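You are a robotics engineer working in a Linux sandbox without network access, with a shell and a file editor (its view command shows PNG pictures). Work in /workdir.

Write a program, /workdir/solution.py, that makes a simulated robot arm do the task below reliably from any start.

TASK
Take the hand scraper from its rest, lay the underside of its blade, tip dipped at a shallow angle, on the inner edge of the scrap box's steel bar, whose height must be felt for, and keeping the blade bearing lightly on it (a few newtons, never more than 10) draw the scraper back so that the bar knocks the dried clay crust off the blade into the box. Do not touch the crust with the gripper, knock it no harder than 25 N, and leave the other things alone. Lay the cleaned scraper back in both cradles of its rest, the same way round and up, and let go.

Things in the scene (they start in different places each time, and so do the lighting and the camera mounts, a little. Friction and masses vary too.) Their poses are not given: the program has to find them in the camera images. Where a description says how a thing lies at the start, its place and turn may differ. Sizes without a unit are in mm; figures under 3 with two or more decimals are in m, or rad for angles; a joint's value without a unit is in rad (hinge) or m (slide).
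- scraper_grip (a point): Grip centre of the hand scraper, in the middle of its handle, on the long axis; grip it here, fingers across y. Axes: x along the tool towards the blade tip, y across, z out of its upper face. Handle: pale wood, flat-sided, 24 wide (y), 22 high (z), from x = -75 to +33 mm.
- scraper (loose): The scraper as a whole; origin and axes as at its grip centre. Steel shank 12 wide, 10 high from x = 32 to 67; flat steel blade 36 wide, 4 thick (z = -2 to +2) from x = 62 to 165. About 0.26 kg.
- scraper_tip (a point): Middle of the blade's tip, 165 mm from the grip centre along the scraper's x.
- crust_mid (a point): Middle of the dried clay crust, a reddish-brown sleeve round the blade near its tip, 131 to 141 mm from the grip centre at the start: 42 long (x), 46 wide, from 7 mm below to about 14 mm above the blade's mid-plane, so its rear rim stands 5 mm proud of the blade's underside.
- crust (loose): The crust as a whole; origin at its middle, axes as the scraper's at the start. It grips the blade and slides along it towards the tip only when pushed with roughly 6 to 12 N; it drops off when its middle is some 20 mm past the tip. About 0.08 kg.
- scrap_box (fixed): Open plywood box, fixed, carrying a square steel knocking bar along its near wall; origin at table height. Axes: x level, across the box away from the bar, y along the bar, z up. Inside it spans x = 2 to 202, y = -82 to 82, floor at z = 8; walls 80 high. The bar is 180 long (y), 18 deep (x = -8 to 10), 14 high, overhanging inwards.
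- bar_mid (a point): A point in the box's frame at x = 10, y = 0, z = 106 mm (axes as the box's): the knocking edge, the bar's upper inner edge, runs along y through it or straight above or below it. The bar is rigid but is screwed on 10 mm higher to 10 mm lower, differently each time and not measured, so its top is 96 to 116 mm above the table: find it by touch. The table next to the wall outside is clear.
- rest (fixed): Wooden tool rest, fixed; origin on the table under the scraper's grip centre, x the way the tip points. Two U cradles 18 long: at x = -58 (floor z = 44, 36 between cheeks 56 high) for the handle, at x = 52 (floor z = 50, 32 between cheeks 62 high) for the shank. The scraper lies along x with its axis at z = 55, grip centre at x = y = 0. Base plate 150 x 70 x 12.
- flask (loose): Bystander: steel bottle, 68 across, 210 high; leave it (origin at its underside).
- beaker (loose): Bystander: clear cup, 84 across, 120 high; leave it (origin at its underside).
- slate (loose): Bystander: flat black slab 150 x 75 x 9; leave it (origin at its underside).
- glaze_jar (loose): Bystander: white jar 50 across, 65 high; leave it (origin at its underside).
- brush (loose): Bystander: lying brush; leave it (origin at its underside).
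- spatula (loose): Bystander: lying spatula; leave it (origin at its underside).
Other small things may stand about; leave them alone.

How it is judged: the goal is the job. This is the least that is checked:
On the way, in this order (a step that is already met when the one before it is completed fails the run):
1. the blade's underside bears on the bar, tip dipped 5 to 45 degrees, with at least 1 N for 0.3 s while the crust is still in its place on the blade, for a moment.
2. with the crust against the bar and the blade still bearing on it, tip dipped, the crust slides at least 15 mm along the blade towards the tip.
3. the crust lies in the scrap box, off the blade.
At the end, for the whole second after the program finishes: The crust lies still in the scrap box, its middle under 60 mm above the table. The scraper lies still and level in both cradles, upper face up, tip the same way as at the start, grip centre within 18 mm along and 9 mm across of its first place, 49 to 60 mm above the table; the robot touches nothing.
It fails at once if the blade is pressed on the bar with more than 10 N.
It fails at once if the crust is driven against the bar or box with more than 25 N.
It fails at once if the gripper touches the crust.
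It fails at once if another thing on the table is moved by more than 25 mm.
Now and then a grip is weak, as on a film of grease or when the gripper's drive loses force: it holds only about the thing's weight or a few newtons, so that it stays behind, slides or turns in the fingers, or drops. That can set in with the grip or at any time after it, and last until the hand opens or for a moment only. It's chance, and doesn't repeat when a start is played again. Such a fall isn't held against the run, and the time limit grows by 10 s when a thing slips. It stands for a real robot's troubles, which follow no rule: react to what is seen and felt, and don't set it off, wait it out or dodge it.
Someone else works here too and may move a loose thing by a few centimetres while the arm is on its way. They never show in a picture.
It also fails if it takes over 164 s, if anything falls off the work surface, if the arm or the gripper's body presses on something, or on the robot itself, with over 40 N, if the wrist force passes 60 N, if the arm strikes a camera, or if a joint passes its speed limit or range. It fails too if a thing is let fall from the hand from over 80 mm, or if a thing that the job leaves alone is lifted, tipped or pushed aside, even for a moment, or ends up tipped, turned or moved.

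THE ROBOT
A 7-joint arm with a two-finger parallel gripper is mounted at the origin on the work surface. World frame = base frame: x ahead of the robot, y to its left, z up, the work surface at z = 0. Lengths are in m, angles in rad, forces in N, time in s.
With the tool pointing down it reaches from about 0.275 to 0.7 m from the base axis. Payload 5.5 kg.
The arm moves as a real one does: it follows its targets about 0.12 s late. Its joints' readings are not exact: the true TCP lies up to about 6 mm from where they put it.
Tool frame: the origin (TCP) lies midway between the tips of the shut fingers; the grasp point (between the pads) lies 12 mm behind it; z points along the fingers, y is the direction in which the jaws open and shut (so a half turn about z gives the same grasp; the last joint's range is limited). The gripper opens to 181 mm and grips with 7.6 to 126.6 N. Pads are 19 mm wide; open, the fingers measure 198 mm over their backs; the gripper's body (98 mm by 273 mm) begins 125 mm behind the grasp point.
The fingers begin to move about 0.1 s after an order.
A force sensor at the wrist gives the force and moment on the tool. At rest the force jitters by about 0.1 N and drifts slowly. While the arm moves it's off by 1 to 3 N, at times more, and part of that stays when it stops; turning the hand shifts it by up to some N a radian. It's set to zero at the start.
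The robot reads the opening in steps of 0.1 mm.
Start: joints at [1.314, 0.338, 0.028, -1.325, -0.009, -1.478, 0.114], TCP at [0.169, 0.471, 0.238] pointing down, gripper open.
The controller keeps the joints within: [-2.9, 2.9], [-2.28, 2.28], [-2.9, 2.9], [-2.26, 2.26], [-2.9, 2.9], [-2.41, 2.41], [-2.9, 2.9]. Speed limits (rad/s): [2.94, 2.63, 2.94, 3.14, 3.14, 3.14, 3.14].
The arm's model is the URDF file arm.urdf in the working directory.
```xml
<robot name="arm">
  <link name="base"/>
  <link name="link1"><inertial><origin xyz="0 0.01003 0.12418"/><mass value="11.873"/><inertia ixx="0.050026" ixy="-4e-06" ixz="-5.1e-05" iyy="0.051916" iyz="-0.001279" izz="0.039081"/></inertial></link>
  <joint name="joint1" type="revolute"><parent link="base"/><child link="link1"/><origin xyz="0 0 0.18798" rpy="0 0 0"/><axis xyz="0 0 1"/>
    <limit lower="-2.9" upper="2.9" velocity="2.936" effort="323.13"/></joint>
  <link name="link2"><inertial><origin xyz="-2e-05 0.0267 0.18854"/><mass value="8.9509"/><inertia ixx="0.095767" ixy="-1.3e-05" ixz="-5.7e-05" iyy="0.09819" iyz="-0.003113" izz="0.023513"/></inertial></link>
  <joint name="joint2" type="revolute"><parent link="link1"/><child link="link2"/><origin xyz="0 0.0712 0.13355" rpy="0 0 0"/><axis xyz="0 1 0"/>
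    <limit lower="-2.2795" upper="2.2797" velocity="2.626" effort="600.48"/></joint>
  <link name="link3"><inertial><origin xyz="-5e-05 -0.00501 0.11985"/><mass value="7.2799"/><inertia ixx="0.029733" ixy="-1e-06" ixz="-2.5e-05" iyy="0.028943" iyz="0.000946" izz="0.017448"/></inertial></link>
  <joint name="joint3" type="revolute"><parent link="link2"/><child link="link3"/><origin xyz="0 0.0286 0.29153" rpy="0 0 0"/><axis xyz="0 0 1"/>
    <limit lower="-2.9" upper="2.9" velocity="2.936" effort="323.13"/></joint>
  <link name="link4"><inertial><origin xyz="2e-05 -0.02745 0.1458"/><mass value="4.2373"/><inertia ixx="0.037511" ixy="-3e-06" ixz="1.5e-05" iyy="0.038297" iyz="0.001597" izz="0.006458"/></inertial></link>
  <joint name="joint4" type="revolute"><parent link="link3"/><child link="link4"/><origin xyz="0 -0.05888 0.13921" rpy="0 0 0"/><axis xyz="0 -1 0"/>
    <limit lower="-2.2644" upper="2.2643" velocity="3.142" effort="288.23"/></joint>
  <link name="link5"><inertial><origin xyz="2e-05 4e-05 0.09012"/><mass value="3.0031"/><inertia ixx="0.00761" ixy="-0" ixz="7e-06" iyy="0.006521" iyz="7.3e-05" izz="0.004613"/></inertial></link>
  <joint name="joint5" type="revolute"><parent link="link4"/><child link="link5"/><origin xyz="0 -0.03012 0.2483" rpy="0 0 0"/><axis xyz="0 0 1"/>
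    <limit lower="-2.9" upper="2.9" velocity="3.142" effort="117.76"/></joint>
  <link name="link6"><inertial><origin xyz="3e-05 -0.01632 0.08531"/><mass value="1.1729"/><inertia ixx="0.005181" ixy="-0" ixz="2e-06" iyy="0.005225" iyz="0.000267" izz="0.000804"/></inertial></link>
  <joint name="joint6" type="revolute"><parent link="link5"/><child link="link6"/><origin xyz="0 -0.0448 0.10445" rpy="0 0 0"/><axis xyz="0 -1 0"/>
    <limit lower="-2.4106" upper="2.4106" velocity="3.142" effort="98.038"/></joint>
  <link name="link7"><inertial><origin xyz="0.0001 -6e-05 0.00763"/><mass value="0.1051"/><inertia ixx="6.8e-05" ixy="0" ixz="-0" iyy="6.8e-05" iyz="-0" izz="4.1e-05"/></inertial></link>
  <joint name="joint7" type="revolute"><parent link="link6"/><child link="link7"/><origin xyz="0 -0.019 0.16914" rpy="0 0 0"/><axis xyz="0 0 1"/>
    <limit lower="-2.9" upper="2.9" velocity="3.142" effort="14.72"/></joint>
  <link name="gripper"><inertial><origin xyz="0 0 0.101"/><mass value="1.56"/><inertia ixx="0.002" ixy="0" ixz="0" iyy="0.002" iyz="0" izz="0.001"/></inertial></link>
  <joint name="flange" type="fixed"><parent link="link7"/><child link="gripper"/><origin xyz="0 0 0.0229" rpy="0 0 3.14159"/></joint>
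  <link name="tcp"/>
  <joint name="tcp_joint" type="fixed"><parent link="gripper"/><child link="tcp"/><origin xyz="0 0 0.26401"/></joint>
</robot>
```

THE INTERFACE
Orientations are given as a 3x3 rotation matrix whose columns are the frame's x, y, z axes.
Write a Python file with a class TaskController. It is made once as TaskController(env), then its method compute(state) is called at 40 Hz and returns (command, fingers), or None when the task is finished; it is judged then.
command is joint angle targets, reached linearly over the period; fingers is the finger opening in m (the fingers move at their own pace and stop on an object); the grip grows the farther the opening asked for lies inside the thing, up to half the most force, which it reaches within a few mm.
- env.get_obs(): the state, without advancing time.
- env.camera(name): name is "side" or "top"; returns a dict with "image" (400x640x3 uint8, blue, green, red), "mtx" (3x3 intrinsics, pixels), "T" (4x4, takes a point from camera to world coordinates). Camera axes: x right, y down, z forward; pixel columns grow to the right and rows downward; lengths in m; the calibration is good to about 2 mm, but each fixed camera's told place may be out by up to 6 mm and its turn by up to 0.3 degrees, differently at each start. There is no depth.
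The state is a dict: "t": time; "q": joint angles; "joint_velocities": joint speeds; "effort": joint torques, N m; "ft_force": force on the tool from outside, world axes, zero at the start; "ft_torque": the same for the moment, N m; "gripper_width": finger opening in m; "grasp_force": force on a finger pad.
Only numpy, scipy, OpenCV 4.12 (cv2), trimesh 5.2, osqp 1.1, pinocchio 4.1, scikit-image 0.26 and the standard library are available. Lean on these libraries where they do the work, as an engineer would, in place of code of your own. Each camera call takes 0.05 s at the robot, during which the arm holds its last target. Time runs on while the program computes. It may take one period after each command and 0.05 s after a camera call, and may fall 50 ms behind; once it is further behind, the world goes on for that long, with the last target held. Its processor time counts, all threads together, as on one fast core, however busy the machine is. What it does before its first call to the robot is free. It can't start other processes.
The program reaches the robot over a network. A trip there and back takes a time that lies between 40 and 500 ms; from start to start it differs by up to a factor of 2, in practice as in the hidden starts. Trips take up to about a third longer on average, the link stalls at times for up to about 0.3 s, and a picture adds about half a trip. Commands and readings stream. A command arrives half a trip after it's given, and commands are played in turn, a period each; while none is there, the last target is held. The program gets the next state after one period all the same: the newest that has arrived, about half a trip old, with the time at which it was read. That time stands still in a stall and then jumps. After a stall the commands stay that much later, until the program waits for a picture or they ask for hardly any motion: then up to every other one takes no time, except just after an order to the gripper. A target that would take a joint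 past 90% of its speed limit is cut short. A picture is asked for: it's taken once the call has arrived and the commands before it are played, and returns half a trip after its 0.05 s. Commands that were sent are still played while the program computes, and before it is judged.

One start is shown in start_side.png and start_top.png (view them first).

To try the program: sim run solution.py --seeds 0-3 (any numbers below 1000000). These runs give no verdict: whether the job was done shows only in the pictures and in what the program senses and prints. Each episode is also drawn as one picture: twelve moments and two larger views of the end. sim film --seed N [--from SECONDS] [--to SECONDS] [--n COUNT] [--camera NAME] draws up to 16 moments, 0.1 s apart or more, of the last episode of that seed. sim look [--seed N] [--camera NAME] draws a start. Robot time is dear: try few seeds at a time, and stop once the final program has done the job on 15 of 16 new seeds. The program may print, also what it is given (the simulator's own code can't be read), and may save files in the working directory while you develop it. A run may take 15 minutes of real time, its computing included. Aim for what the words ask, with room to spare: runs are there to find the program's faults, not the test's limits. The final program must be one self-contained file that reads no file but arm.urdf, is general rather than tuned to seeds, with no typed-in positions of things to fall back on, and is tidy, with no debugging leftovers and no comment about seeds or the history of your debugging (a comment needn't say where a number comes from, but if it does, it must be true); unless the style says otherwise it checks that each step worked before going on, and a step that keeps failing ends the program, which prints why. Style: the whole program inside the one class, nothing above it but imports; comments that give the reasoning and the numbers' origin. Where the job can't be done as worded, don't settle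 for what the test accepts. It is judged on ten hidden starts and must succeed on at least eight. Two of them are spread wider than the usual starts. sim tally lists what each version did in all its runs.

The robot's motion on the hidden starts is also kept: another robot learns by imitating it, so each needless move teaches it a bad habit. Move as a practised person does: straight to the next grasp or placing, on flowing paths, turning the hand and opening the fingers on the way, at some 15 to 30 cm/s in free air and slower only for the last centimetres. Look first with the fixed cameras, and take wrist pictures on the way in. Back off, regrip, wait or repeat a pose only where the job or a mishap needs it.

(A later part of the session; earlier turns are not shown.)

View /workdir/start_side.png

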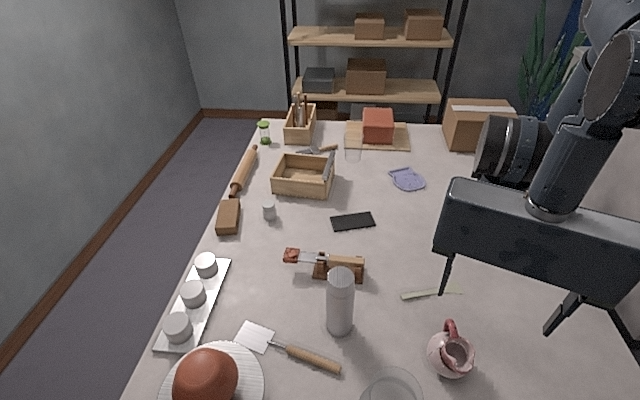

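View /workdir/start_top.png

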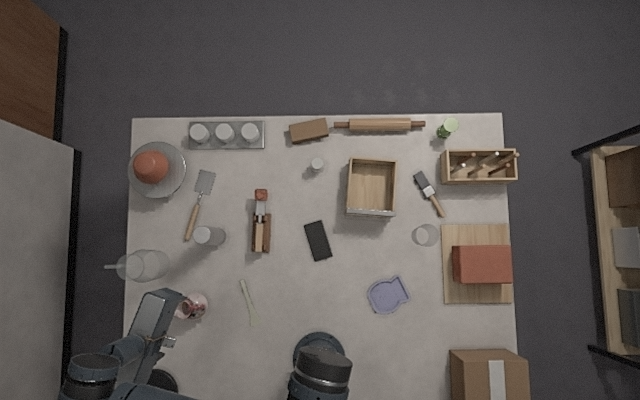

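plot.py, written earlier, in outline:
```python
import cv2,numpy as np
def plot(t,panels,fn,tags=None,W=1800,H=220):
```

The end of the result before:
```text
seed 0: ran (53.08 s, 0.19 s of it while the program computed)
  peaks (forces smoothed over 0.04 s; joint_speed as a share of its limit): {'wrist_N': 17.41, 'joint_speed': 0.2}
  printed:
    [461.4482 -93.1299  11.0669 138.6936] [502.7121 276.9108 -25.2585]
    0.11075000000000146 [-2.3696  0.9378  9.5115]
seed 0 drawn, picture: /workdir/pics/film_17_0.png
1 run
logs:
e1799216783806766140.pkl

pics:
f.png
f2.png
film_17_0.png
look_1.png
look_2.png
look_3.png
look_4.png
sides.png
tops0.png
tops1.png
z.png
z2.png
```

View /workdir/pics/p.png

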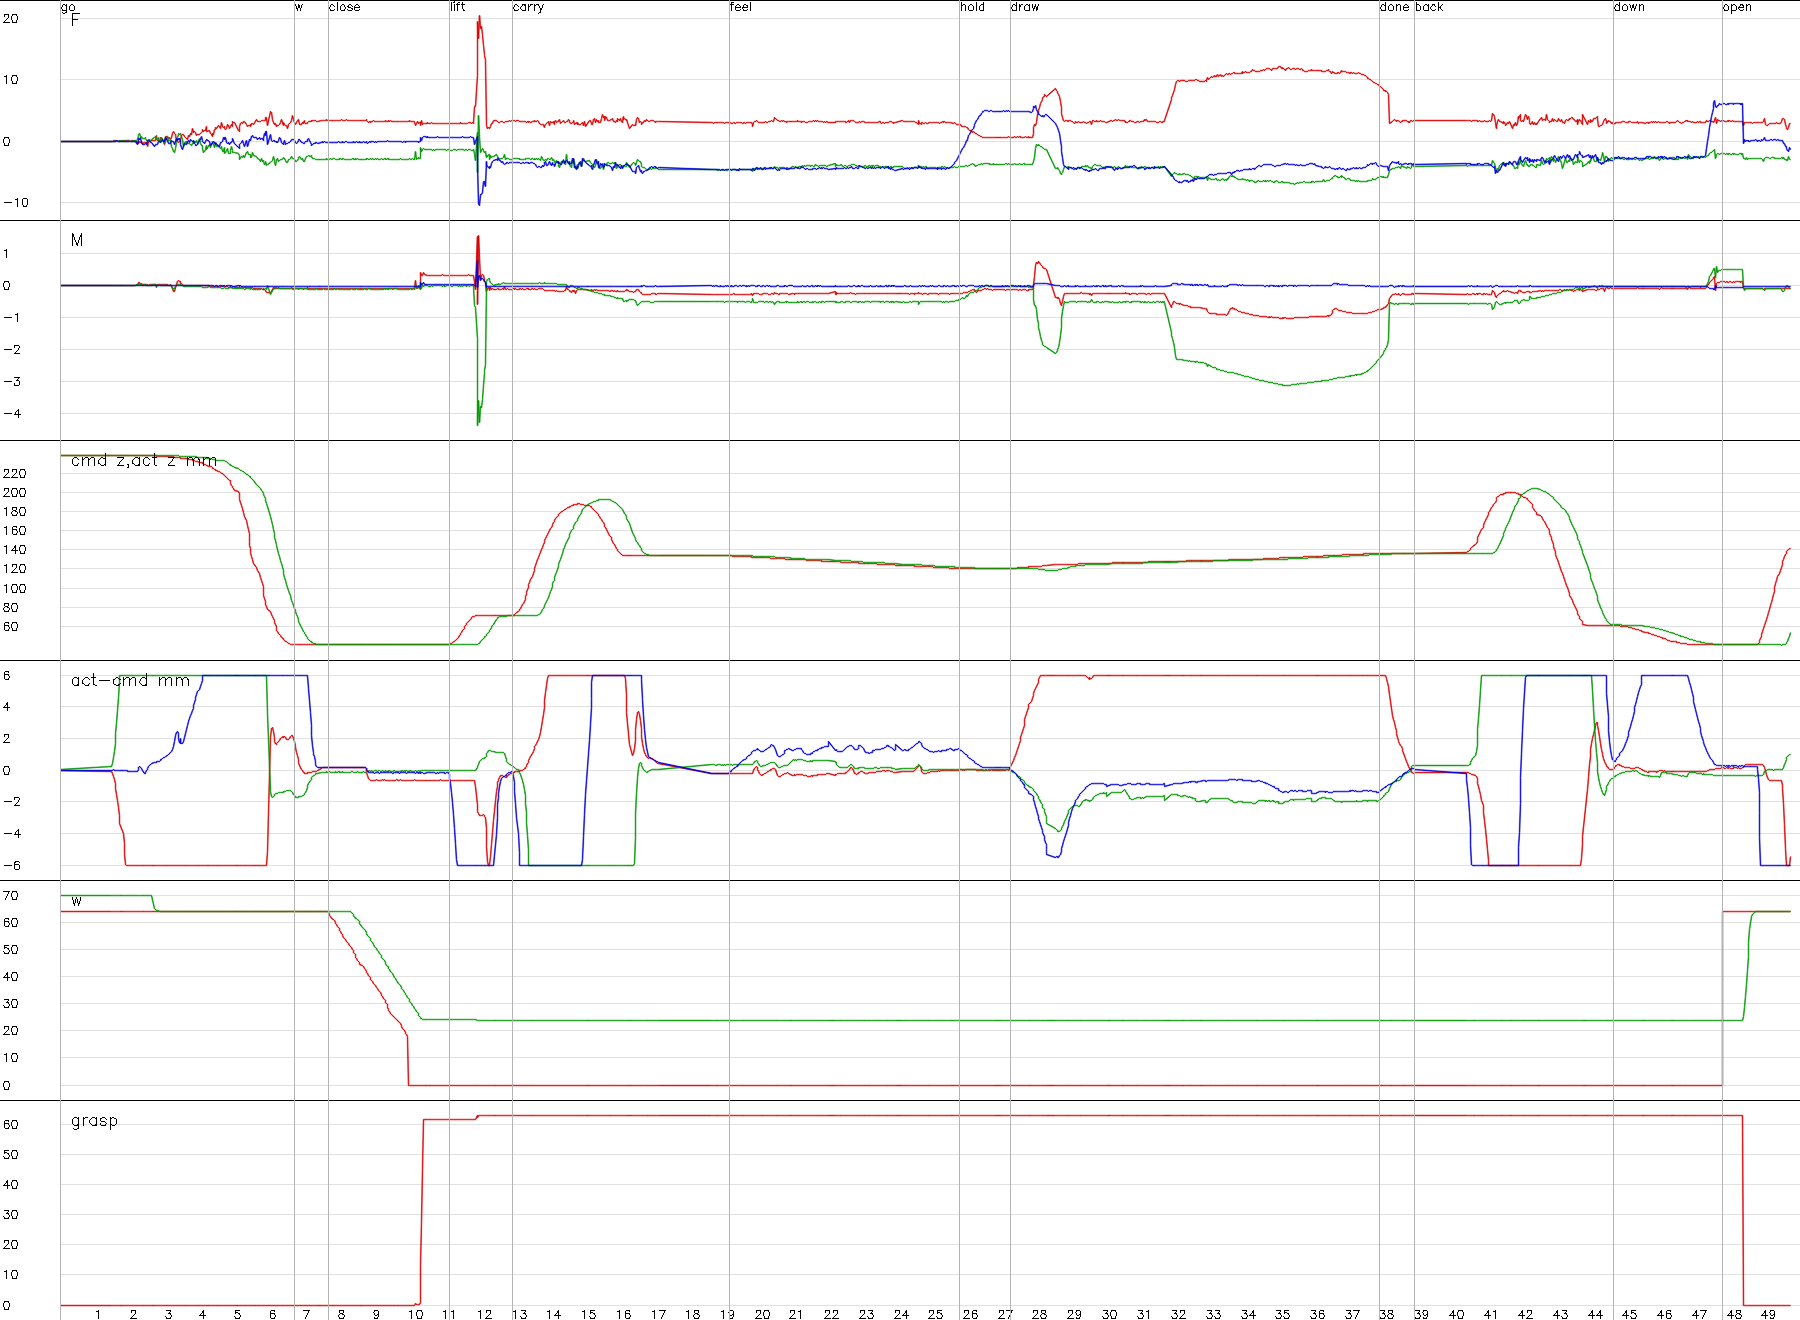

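```bash
cd /workdir; cat > a1.py <<'E'
from plot import *;import pickle,glob,pinocchio as pin
L=pickle.load(open(sorted(glob.glob('logs/e*'))[0],'rb'))['log']
def z(a,b,fn):
    l=[x for x in L if a<x['t']<b];g=lambda k:np.array([x[k] for x in l]);t=g('t')
    A=g('act');C=g('cmd')
    rot=np.array([pin.log3(x[:3,:3]@C[0,:3,:3].T) for x in A])
    plot(t,[('F',g('ft_force')-g('ft_force')[0]),('M',g('ft_torque')-g('ft_torque')[0]),('act xyz',1e3*(A[:,:3,3]-C[0,:3,3]).clip(-.015,.015)),('act-cmd',1e3*(A-C)[:,:3,3].clip(-.008,.008)),('rot mrad',1e3*rot),('q-qc 1 2 4 6 7 mrad',1e3*(g('q')-g('qc'))[:,[0,1,3,5,6]].clip(-.02,.02))],fn,list(g('tag')))
z(18,39,'pics/p.png');z(7,13.3,'pics/p2.png')
np.set_printoptions(precision=2,suppress=True,linewidth=200)
for x in L:
    if 9.9<x['t']<10.35: print(round(x['t'],3),x['gripper_width'],x['ft_force'],x['ft_torque'],round(x['grasp_force'],2))
E
python a1.py
```

View /workdir/pics/p.png

View /workdir/pics/p2.png

View /workdir/pics/film_17_0.png

```text
9.917 0.034243 [ 3.2  -2.93 -0.08] [-0.1  -0.12 -0.04] 0.0
9.942 0.033759 [ 3.26 -2.92 -0.11] [-0.11 -0.11 -0.04] 0.0
9.967 0.033275 [ 3.15 -2.99 -0.15] [-0.1  -0.12 -0.03] 0.0
9.983 0.032912 [ 3.23 -2.92 -0.08] [-0.09 -0.12 -0.04] 0.0
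10.008 0.032307 [ 3.22 -2.96 -0.03] [-0.1  -0.12 -0.04] 0.0
10.033 0.031823 [ 3.25 -2.93 -0.11] [-0.1  -0.12 -0.03] 0.0
10.058 0.031339 [ 3.33 -2.86 -0.02] [-0.1  -0.12 -0.03] 0.0
10.083 0.030855 [ 3.24 -2.88 -0.05] [-0.1  -0.12 -0.04] 0.0
10.108 0.030371 [ 3.13 -2.91 -0.  ] [-0.1  -0.11 -0.04] 0.0
10.108 0.030371 [ 3.13 -2.91 -0.  ] [-0.1  -0.11 -0.04] 0.0
10.133 0.029887 [ 3.26 -3.01 -0.06] [-0.1  -0.12 -0.04] 0.0
10.158 0.029403 [ 3.25 -2.91 -0.03] [-0.09 -0.12 -0.04] 0.0
10.183 0.028919 [ 3.25 -2.96 -0.11] [-0.11 -0.11 -0.04] 0.0
10.208 0.028314 [ 3.23 -2.93 -0.08] [-0.1  -0.12 -0.04] 0.0
10.233 0.02783 [ 2.6  -1.76 -0.05] [ 0.16  0.03 -0.02] 0.42
10.267 0.027225 [ 2.92 -3.05 -0.12] [-0.11 -0.08 -0.04] 0.01
10.292 0.026741 [ 3.21 -2.9  -0.04] [-0.07 -0.1  -0.03] 0.04
10.317 0.026257 [ 2.8  -2.7  -0.21] [-0.01 -0.03 -0.04] 0.14
10.342 0.025773 [ 2.99 -2.87 -0.05] [-0.07 -0.07 -0.03] 0.06
```

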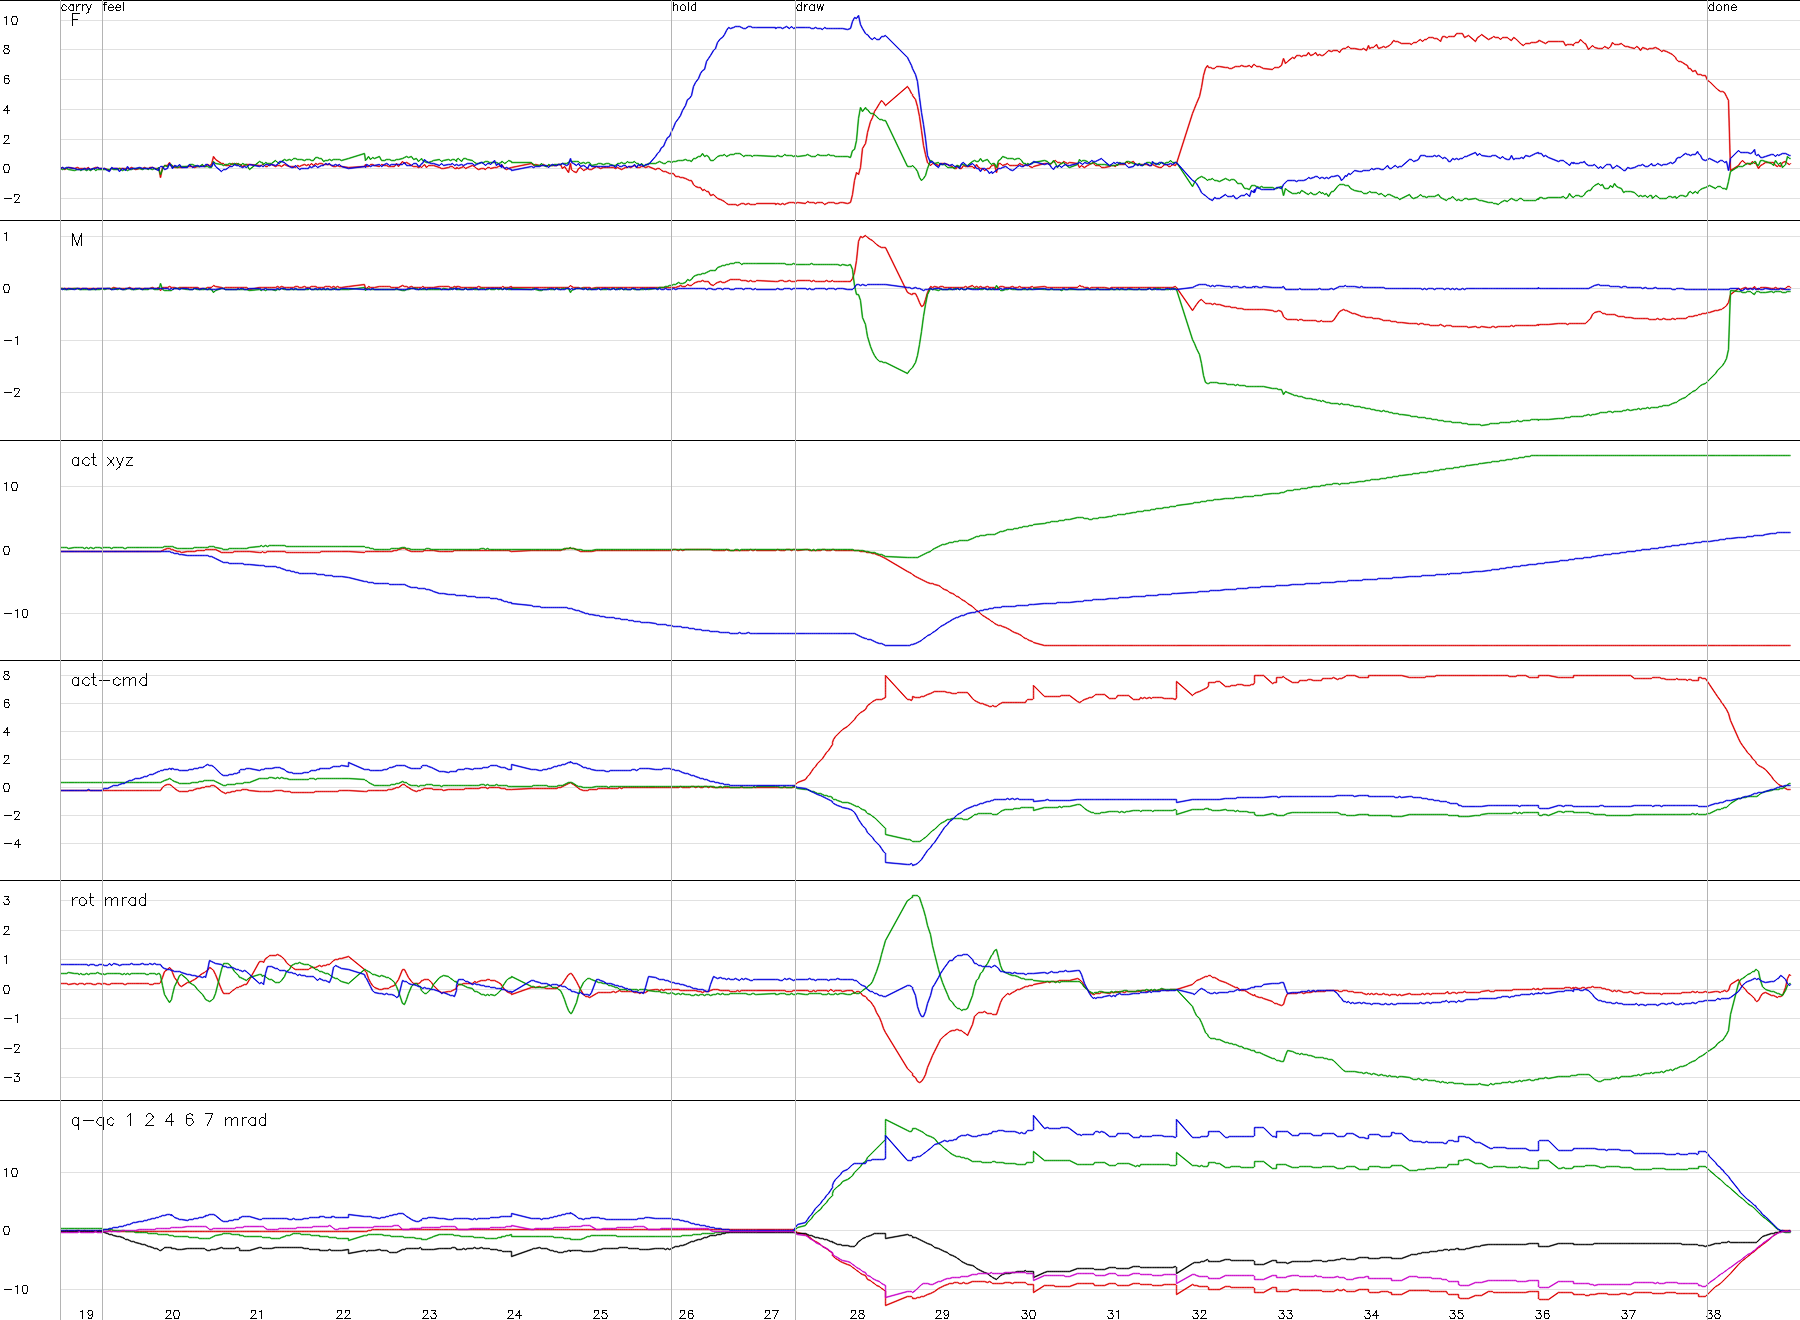

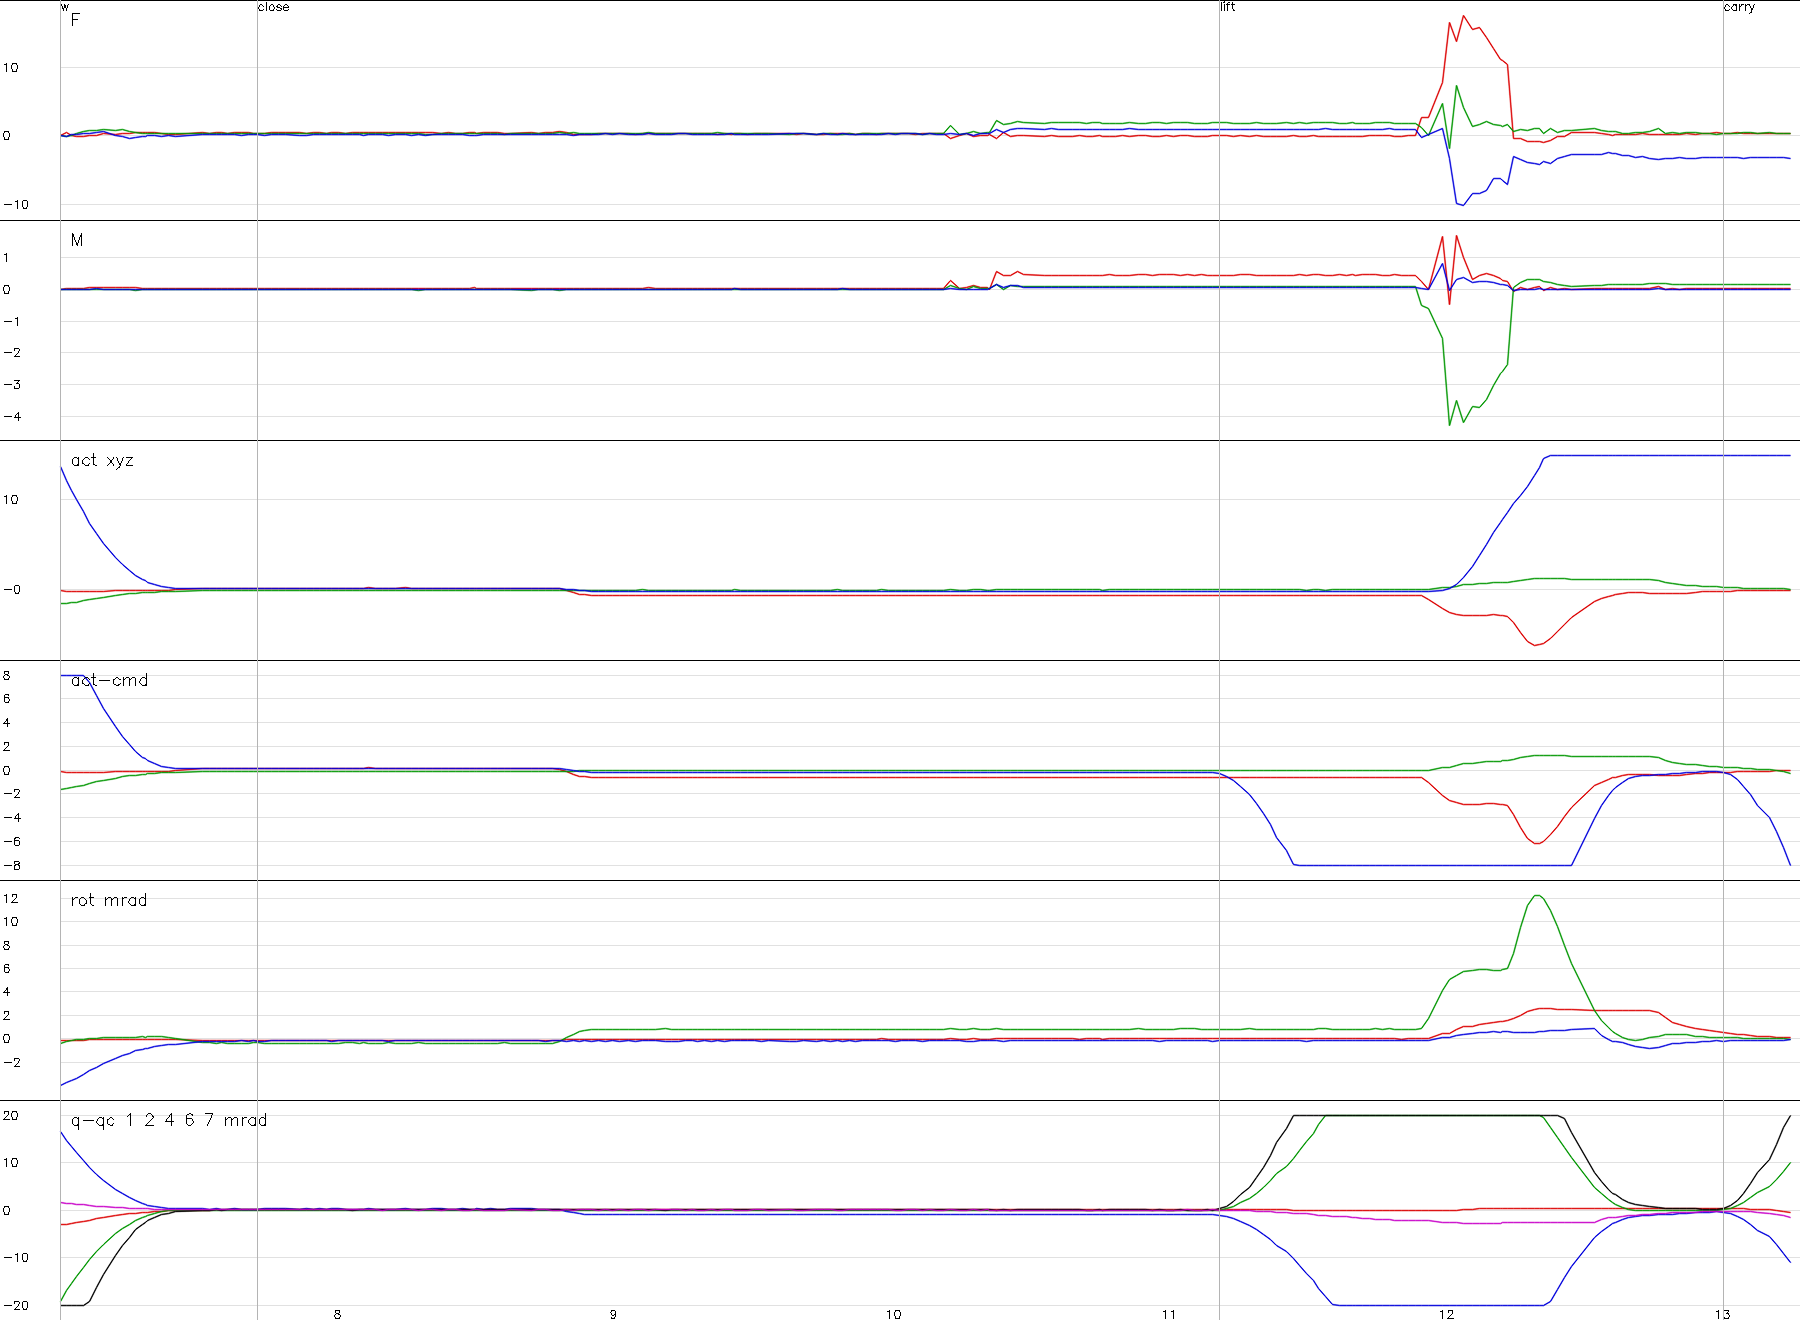

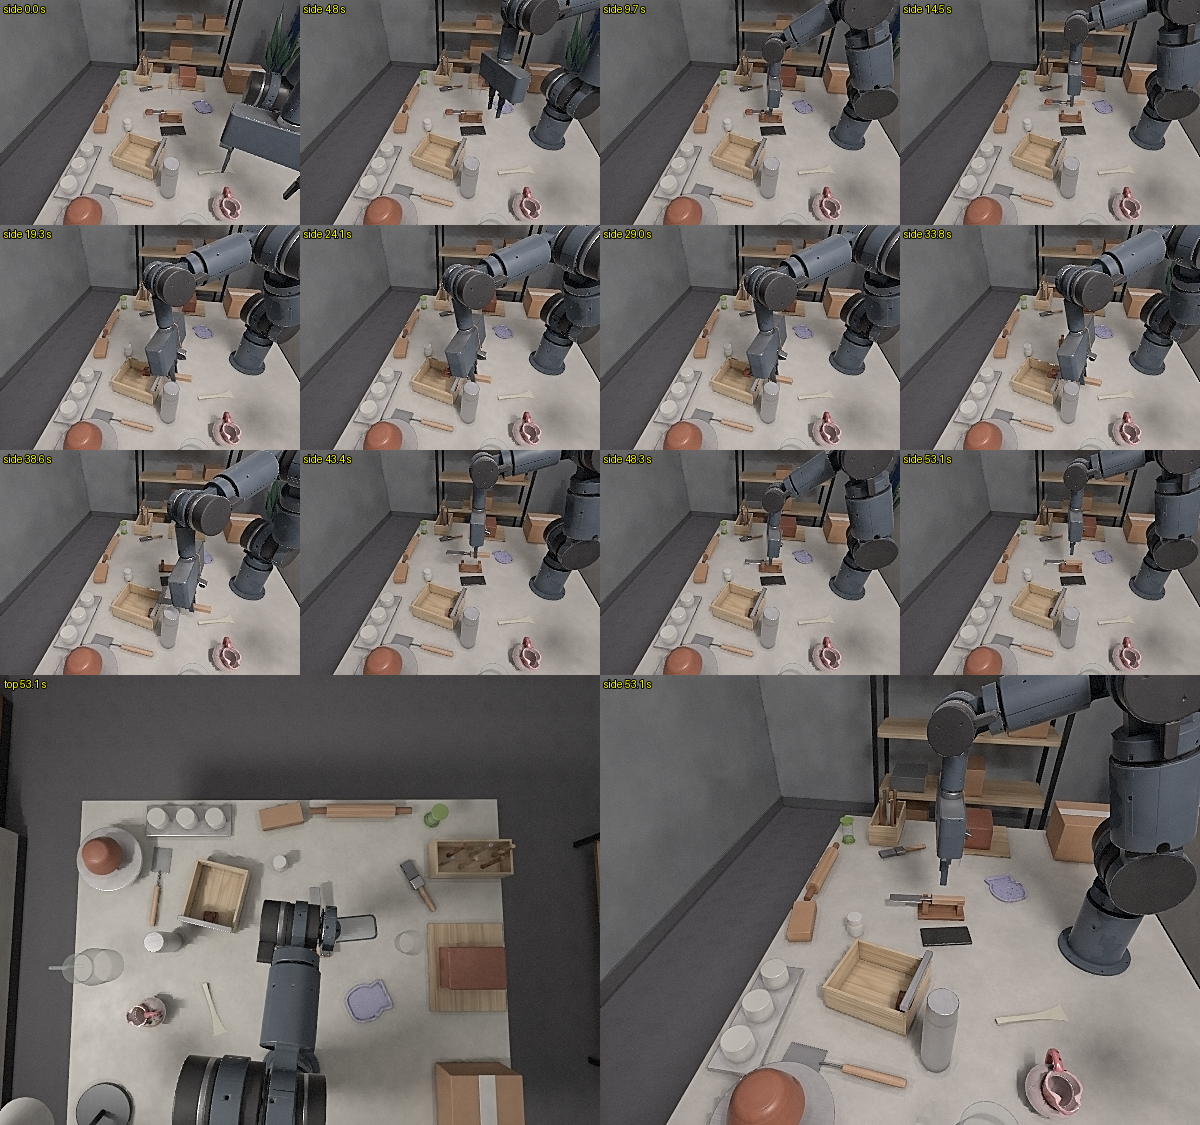

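```bash
cd /workdir; cat > a2.py <<'E'
from plot import *;import pickle,glob,pinocchio as pin
np.set_printoptions(precision=3,suppress=True,linewidth=200)
L=pickle.load(open(sorted(glob.glob('logs/e*'))[0],'rb'))['log']
m=pin.buildModelFromUrdf('arm.urdf');d=m.createData()
for a,b,fn in((6,14,'pics/p.png'),(16,31,'pics/p2.png')):
    l=[x for x in L if a<x['t']<b];g=lambda k:np.array([x[k] for x in l]);t=g('t')
    E=g('effort')-np.array([pin.computeGeneralizedGravity(m,d,q).copy() for q in g('q')])
    P=[]
    for j in (1,3,5): P+=[('eff %d'%(j+1),E[:,j]),('vel',g('joint_velocities')[:,j].clip(-.05,.05))]
    plot(t,P,fn,list(g('tag')))
for x in L:
    if 11.75<x['t']<12.4 or 27.7<x['t']<29.3: print(x['n'],round(x['t'],3),1e3*(x['qc']-L[0]['qc']*0)[[1,3,5]],1e3*x['q'][[1,3,5]],x['effort'][[1,3,5]])
E
python a2.py
```

View /workdir/pics/p2.png

```text
412 11.775 [  424.292 -1728.51   -989.103] [  457.737 -1759.898  -925.142] [-26.531   1.408   3.862]
413 11.8 [  422.936 -1727.131  -991.837] [  457.719 -1759.916  -925.13 ] [-30.271   2.837   3.181]
414 11.825 [  421.695 -1725.858  -994.349] [  457.737 -1759.926  -925.118] [-35.852   5.032   2.094]
415 11.842 [  420.582 -1724.707  -996.612] [  457.722 -1759.924  -925.125] [-40.638   6.872   1.079]
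416 11.867 [  419.608 -1723.692  -998.599] [  457.724 -1759.908  -925.118] [-49.404  10.236  -0.849]
417 11.892 [  418.785 -1722.829 -1000.285] [  457.73  -1759.906  -925.131] [-55.584  13.129  -2.707]
418 11.917 [  418.124 -1722.132 -1001.642] [  457.711 -1759.911  -925.138] [-60.168  15.614  -4.401]
419 11.942 [  417.637 -1721.616 -1002.644] [  457.714 -1759.881  -925.241] [-69.169  19.326  -5.801]
420 11.967 [  417.336 -1721.297 -1003.264] [  457.722 -1759.895  -926.074] [-81.595  24.167  -6.531]
421 12.017 [  417.232 -1721.187 -1003.477] [  457.573 -1759.777  -928.77 ] [-104.803   35.934   -9.712]
422 12.042 [  417.232 -1721.187 -1003.477] [  457.18  -1759.636  -930.186] [-108.61    38.807  -10.524]
423 12.067 [  417.232 -1721.187 -1003.477] [  456.491 -1759.191  -931.695] [-108.487   38.432  -11.445]
424 12.092 [  417.232 -1721.187 -1003.477] [  455.489 -1758.228  -933.999] [-109.273   38.546  -11.655]
425 12.125 [  417.232 -1721.187 -1003.477] [  453.757 -1756.523  -937.549] [-106.575   36.873  -11.715]
426 12.15 [  417.232 -1721.187 -1003.477] [  452.211 -1754.988  -940.75 ] [-103.734   36.066  -11.267]
427 12.175 [  417.232 -1721.187 -1003.477] [  450.449 -1753.379  -944.132] [-97.755  34.807 -10.602]
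428 12.2 [  417.232 -1721.187 -1003.477] [  448.643 -1751.852  -947.416] [-88.691  33.292  -9.668]
429 12.225 [  417.232 -1721.187 -1003.477] [  446.938 -1750.552  -950.416] [-87.033  34.546  -9.251]
430 12.233 [  417.232 -1721.187 -1003.477] [  446.39 -1750.16  -951.4 ] [-87.469  35.257  -9.18 ]
431 12.25 [  417.232 -1721.187 -1003.477] [  445.317 -1749.44   -953.331] [-89.033  36.737  -9.063]
432 12.275 [  417.232 -1721.187 -1003.477] [  443.758 -1748.535  -957.07 ] [-91.735  39.799  -6.546]
433 12.3 [  417.232 -1721.187 -1003.477] [  442.259 -1747.639  -961.722] [-95.655  44.343  -4.325]
434 12.325 [  417.232 -1721.187 -1003.477] [  440.717 -1746.655  -966.125] [-101.032   48.522   -3.796]
435 12.35 [  417.232 -1721.187 -1003.477] [  439.041 -1745.298  -970.031] [-103.255   49.708   -3.86 ]
436 12.367 [  417.232 -1721.187 -1003.477] [  437.854 -1744.12   -972.426] [-103.6     49.356   -4.037]
437 12.367 [  417.232 -1721.187 -1003.477] [  437.854 -1744.12   -972.426] [-103.6     49.356   -4.037]
438 12.383 [  417.232 -1721.187 -1003.477] [  436.606 -1742.739  -974.73 ] [-102.895   48.417   -4.168]
988 27.708 [  615.069 -1238.375 -1446.049] [  619.553 -1232.814 -1447.474] [-39.855   2.312   4.336]
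989 27.733 [  614.683 -1238.824 -1445.948] [  619.544 -1232.835 -1447.462] [-39.848   2.312   4.331]
990 27.758 [  614.297 -1239.272 -1445.848] [  619.57  -1232.83  -1447.485] [-39.848   2.318   4.342]
991 27.783 [  613.911 -1239.721 -1445.747] [  619.551 -1232.812 -1447.474] [-39.854   2.32    4.328]
992 27.8 [  613.526 -1240.169 -1445.647] [  619.558 -1232.813 -1447.472] [-39.853   2.321   4.334]
993 27.8 [  613.141 -1240.616 -1445.547] [  619.558 -1232.813 -1447.472] [-39.853   2.321   4.334]
994 27.817 [  612.755 -1241.063 -1445.447] [  619.559 -1232.823 -1447.461] [-39.857   2.315   4.339]
995 27.842 [  612.37  -1241.51  -1445.347] [  619.561 -1232.803 -1447.496] [-39.866   2.32    4.339]
996 27.867 [  611.985 -1241.957 -1445.248] [  619.563 -1232.814 -1447.477] [-39.853   2.32    4.341]
997 27.892 [  611.6   -1242.403 -1445.148] [  619.562 -1232.823 -1447.477] [-39.874   2.322   4.337]
998 27.917 [  611.216 -1242.849 -1445.049] [  619.58  -1232.819 -1447.484] [-39.852   2.312   4.336]
999 27.983 [  610.831 -1243.295 -1444.95 ] [  619.555 -1232.828 -1447.473] [-44.859   0.241   4.45 ]
1000 28.008 [  610.446 -1243.74  -1444.851] [  619.554 -1232.819 -1447.463] [-48.056  -1.22    4.547]
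1001 28.033 [  610.062 -1244.185 -1444.752] [  619.563 -1232.86  -1447.455] [-51.373  -1.492   4.661]
1002 28.058 [  609.677 -1244.628 -1444.657] [  619.54  -1233.137 -1447.28 ] [-54.768  -0.477   4.043]
1003 28.083 [  609.29  -1245.067 -1444.566] [  619.535 -1233.543 -1446.825] [-58.147   0.256   3.496]
1004 28.108 [  608.904 -1245.504 -1444.477] [  619.549 -1233.981 -1446.337] [-61.518   0.286   2.962]
1005 28.133 [  608.517 -1245.941 -1444.389] [  619.544 -1234.429 -1445.951] [-64.865   0.219   2.737]
1006 28.158 [  608.13  -1246.379 -1444.298] [  619.558 -1234.853 -1445.615] [-68.225  -0.023   2.438]
1007 28.183 [  607.746 -1246.821 -1444.203] [  619.568 -1235.264 -1445.291] [-71.566  -0.385   2.171]
1008 28.2 [  607.363 -1247.264 -1444.104] [  619.545 -1235.486 -1445.099] [-73.782  -0.6     2.02 ]
1009 28.217 [  606.981 -1247.709 -1444.003] [  619.549 -1235.779 -1444.893] [-76.     -0.807   1.905]
1010 28.242 [  606.599 -1248.155 -1443.901] [  619.553 -1236.131 -1444.632] [-78.82   -0.936   1.678]
1011 28.267 [  606.218 -1248.601 -1443.798] [  619.546 -1236.506 -1444.399] [-81.756  -1.116   1.55 ]
1012 28.292 [  605.837 -1249.048 -1443.693] [  619.562 -1236.875 -1444.198] [-84.901  -1.32    1.467]
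1013 28.317 [  605.457 -1249.494 -1443.589] [  619.562 -1237.256 -1444.035] [-88.144  -1.456   1.435]
1014 28.35 [  605.076 -1249.939 -1443.486] [  619.548 -1237.768 -1443.879] [-92.527  -1.504   1.428]
1015 28.375 [  604.696 -1250.386 -1443.381] [  619.548 -1238.217 -1443.773] [-95.82   -1.483   1.413]
1016 28.4 [  604.316 -1250.831 -1443.278] [  619.546 -1238.649 -1443.648] [-99.127  -1.442   1.404]
1017 28.417 [  603.936 -1251.275 -1443.176] [  619.547 -1238.947 -1443.615] [-101.339   -1.419    1.411]
1018 28.417 [  603.555 -1251.718 -1443.075] [  619.547 -1238.947 -1443.615] [-101.339   -1.419    1.411]
1019 28.417 [  603.175 -1252.16  -1442.974] [  619.547 -1238.947 -1443.615] [-101.339   -1.419    1.411]
1020 28.417 [  602.794 -1252.603 -1442.874] [  619.547 -1238.947 -1443.615] [-101.339   -1.419    1.411]
1021 28.417 [  602.414 -1253.045 -1442.773] [  619.547 -1238.947 -1443.615] [-101.339   -1.419    1.411]
1022 28.417 [  602.034 -1253.486 -1442.673] [  619.547 -1238.947 -1443.615] [-101.339   -1.419    1.411]
1023 28.417 [  601.654 -1253.927 -1442.573] [  619.547 -1238.947 -1443.615] [-101.339   -1.419    1.411]
1024 28.417 [  601.274 -1254.368 -1442.474] [  619.547 -1238.947 -1443.615] [-101.339   -1.419    1.411]
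1025 28.417 [  600.894 -1254.809 -1442.374] [  619.547 -1238.947 -1443.615] [-101.339   -1.419    1.411]
1026 28.417 [  600.514 -1255.249 -1442.275] [  619.547 -1238.947 -1443.615] [-101.339   -1.419    1.411]
1027 28.675 [  600.134 -1255.689 -1442.176] [  617.204 -1243.701 -1442.78 ] [-104.554   -0.485    1.748]
1028 28.7 [  599.758 -1256.135 -1442.068] [  616.748 -1244.194 -1442.772] [-104.386   -0.287    1.837]
1029 28.725 [  599.384 -1256.587 -1441.95 ] [  616.351 -1244.671 -1442.746] [-103.722    0.121    1.894]
1030 28.733 [  599.012 -1257.042 -1441.829] [  616.226 -1244.842 -1442.719] [-105.236    0.237    1.851]
1031 28.742 [  598.641 -1257.498 -1441.706] [  616.097 -1244.997 -1442.738] [-106.429    0.39     1.836]
1032 28.767 [  598.27  -1257.954 -1441.582] [  615.662 -1245.42  -1442.718] [-108.651    0.924    1.668]
1033 28.792 [  597.9   -1258.412 -1441.455] [  615.197 -1245.828 -1442.749] [-109.439    1.445    1.482]
1034 28.817 [  597.532 -1258.873 -1441.324] [  614.68  -1246.166 -1442.765] [-109.424    2.006    1.296]
1035 28.842 [  597.167 -1259.341 -1441.183] [  614.098 -1246.474 -1442.789] [-109.013    2.622    1.114]
1036 28.867 [  596.806 -1259.816 -1441.03 ] [  613.519 -1246.713 -1442.823] [-108.475    3.263    0.928]
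1037 28.892 [  596.448 -1260.299 -1440.866] [  612.918 -1246.967 -1442.842] [-107.985    3.841    0.742]
1038 28.917 [  596.095 -1260.79  -1440.692] [  612.337 -1247.143 -1442.856] [-107.621    4.275    0.552]
1039 28.942 [  595.745 -1261.288 -1440.506] [  611.792 -1247.295 -1442.843] [-108.073    4.363    0.391]
1040 28.967 [  595.398 -1261.793 -1440.31 ] [  611.242 -1247.42  -1442.839] [-109.476    4.083    0.263]
1041 28.992 [  595.052 -1262.299 -1440.112] [  610.732 -1247.585 -1442.836] [-110.576    3.79     0.147]
1042 29.042 [  594.707 -1262.805 -1439.914] [  609.617 -1248.006 -1442.824] [-111.23     3.544    0.023]
1043 29.067 [  594.362 -1263.313 -1439.713] [  609.016 -1248.284 -1442.837] [-110.883    3.609   -0.018]
1044 29.092 [  594.017 -1263.82  -1439.513] [  608.405 -1248.629 -1442.834] [-110.285    3.715   -0.045]
1045 29.117 [  593.673 -1264.326 -1439.314] [  607.773 -1249.022 -1442.847] [-109.61     3.844   -0.055]
1046 29.15 [  593.328 -1264.831 -1439.115] [  606.939 -1249.554 -1442.846] [-108.736    3.965   -0.023]
1047 29.175 [  592.983 -1265.337 -1438.917] [  606.32  -1249.95  -1442.843] [-108.181    4.032    0.025]
1048 29.2 [  592.639 -1265.842 -1438.718] [  605.724 -1250.401 -1442.838] [-107.797    4.062    0.079]
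1049 29.225 [  592.295 -1266.347 -1438.52 ] [  605.177 -1250.813 -1442.834] [-107.542    4.076    0.133]
1050 29.25 [  591.951 -1266.852 -1438.32 ] [  604.63  -1251.239 -1442.84 ] [-107.423    4.073    0.207]
1051 29.267 [  591.608 -1267.358 -1438.12 ] [  604.294 -1251.521 -1442.85 ] [-107.417    4.062    0.275]
1052 29.283 [  591.264 -1267.863 -1437.921] [  603.971 -1251.822 -1442.843] [-107.451    4.056    0.342]
```

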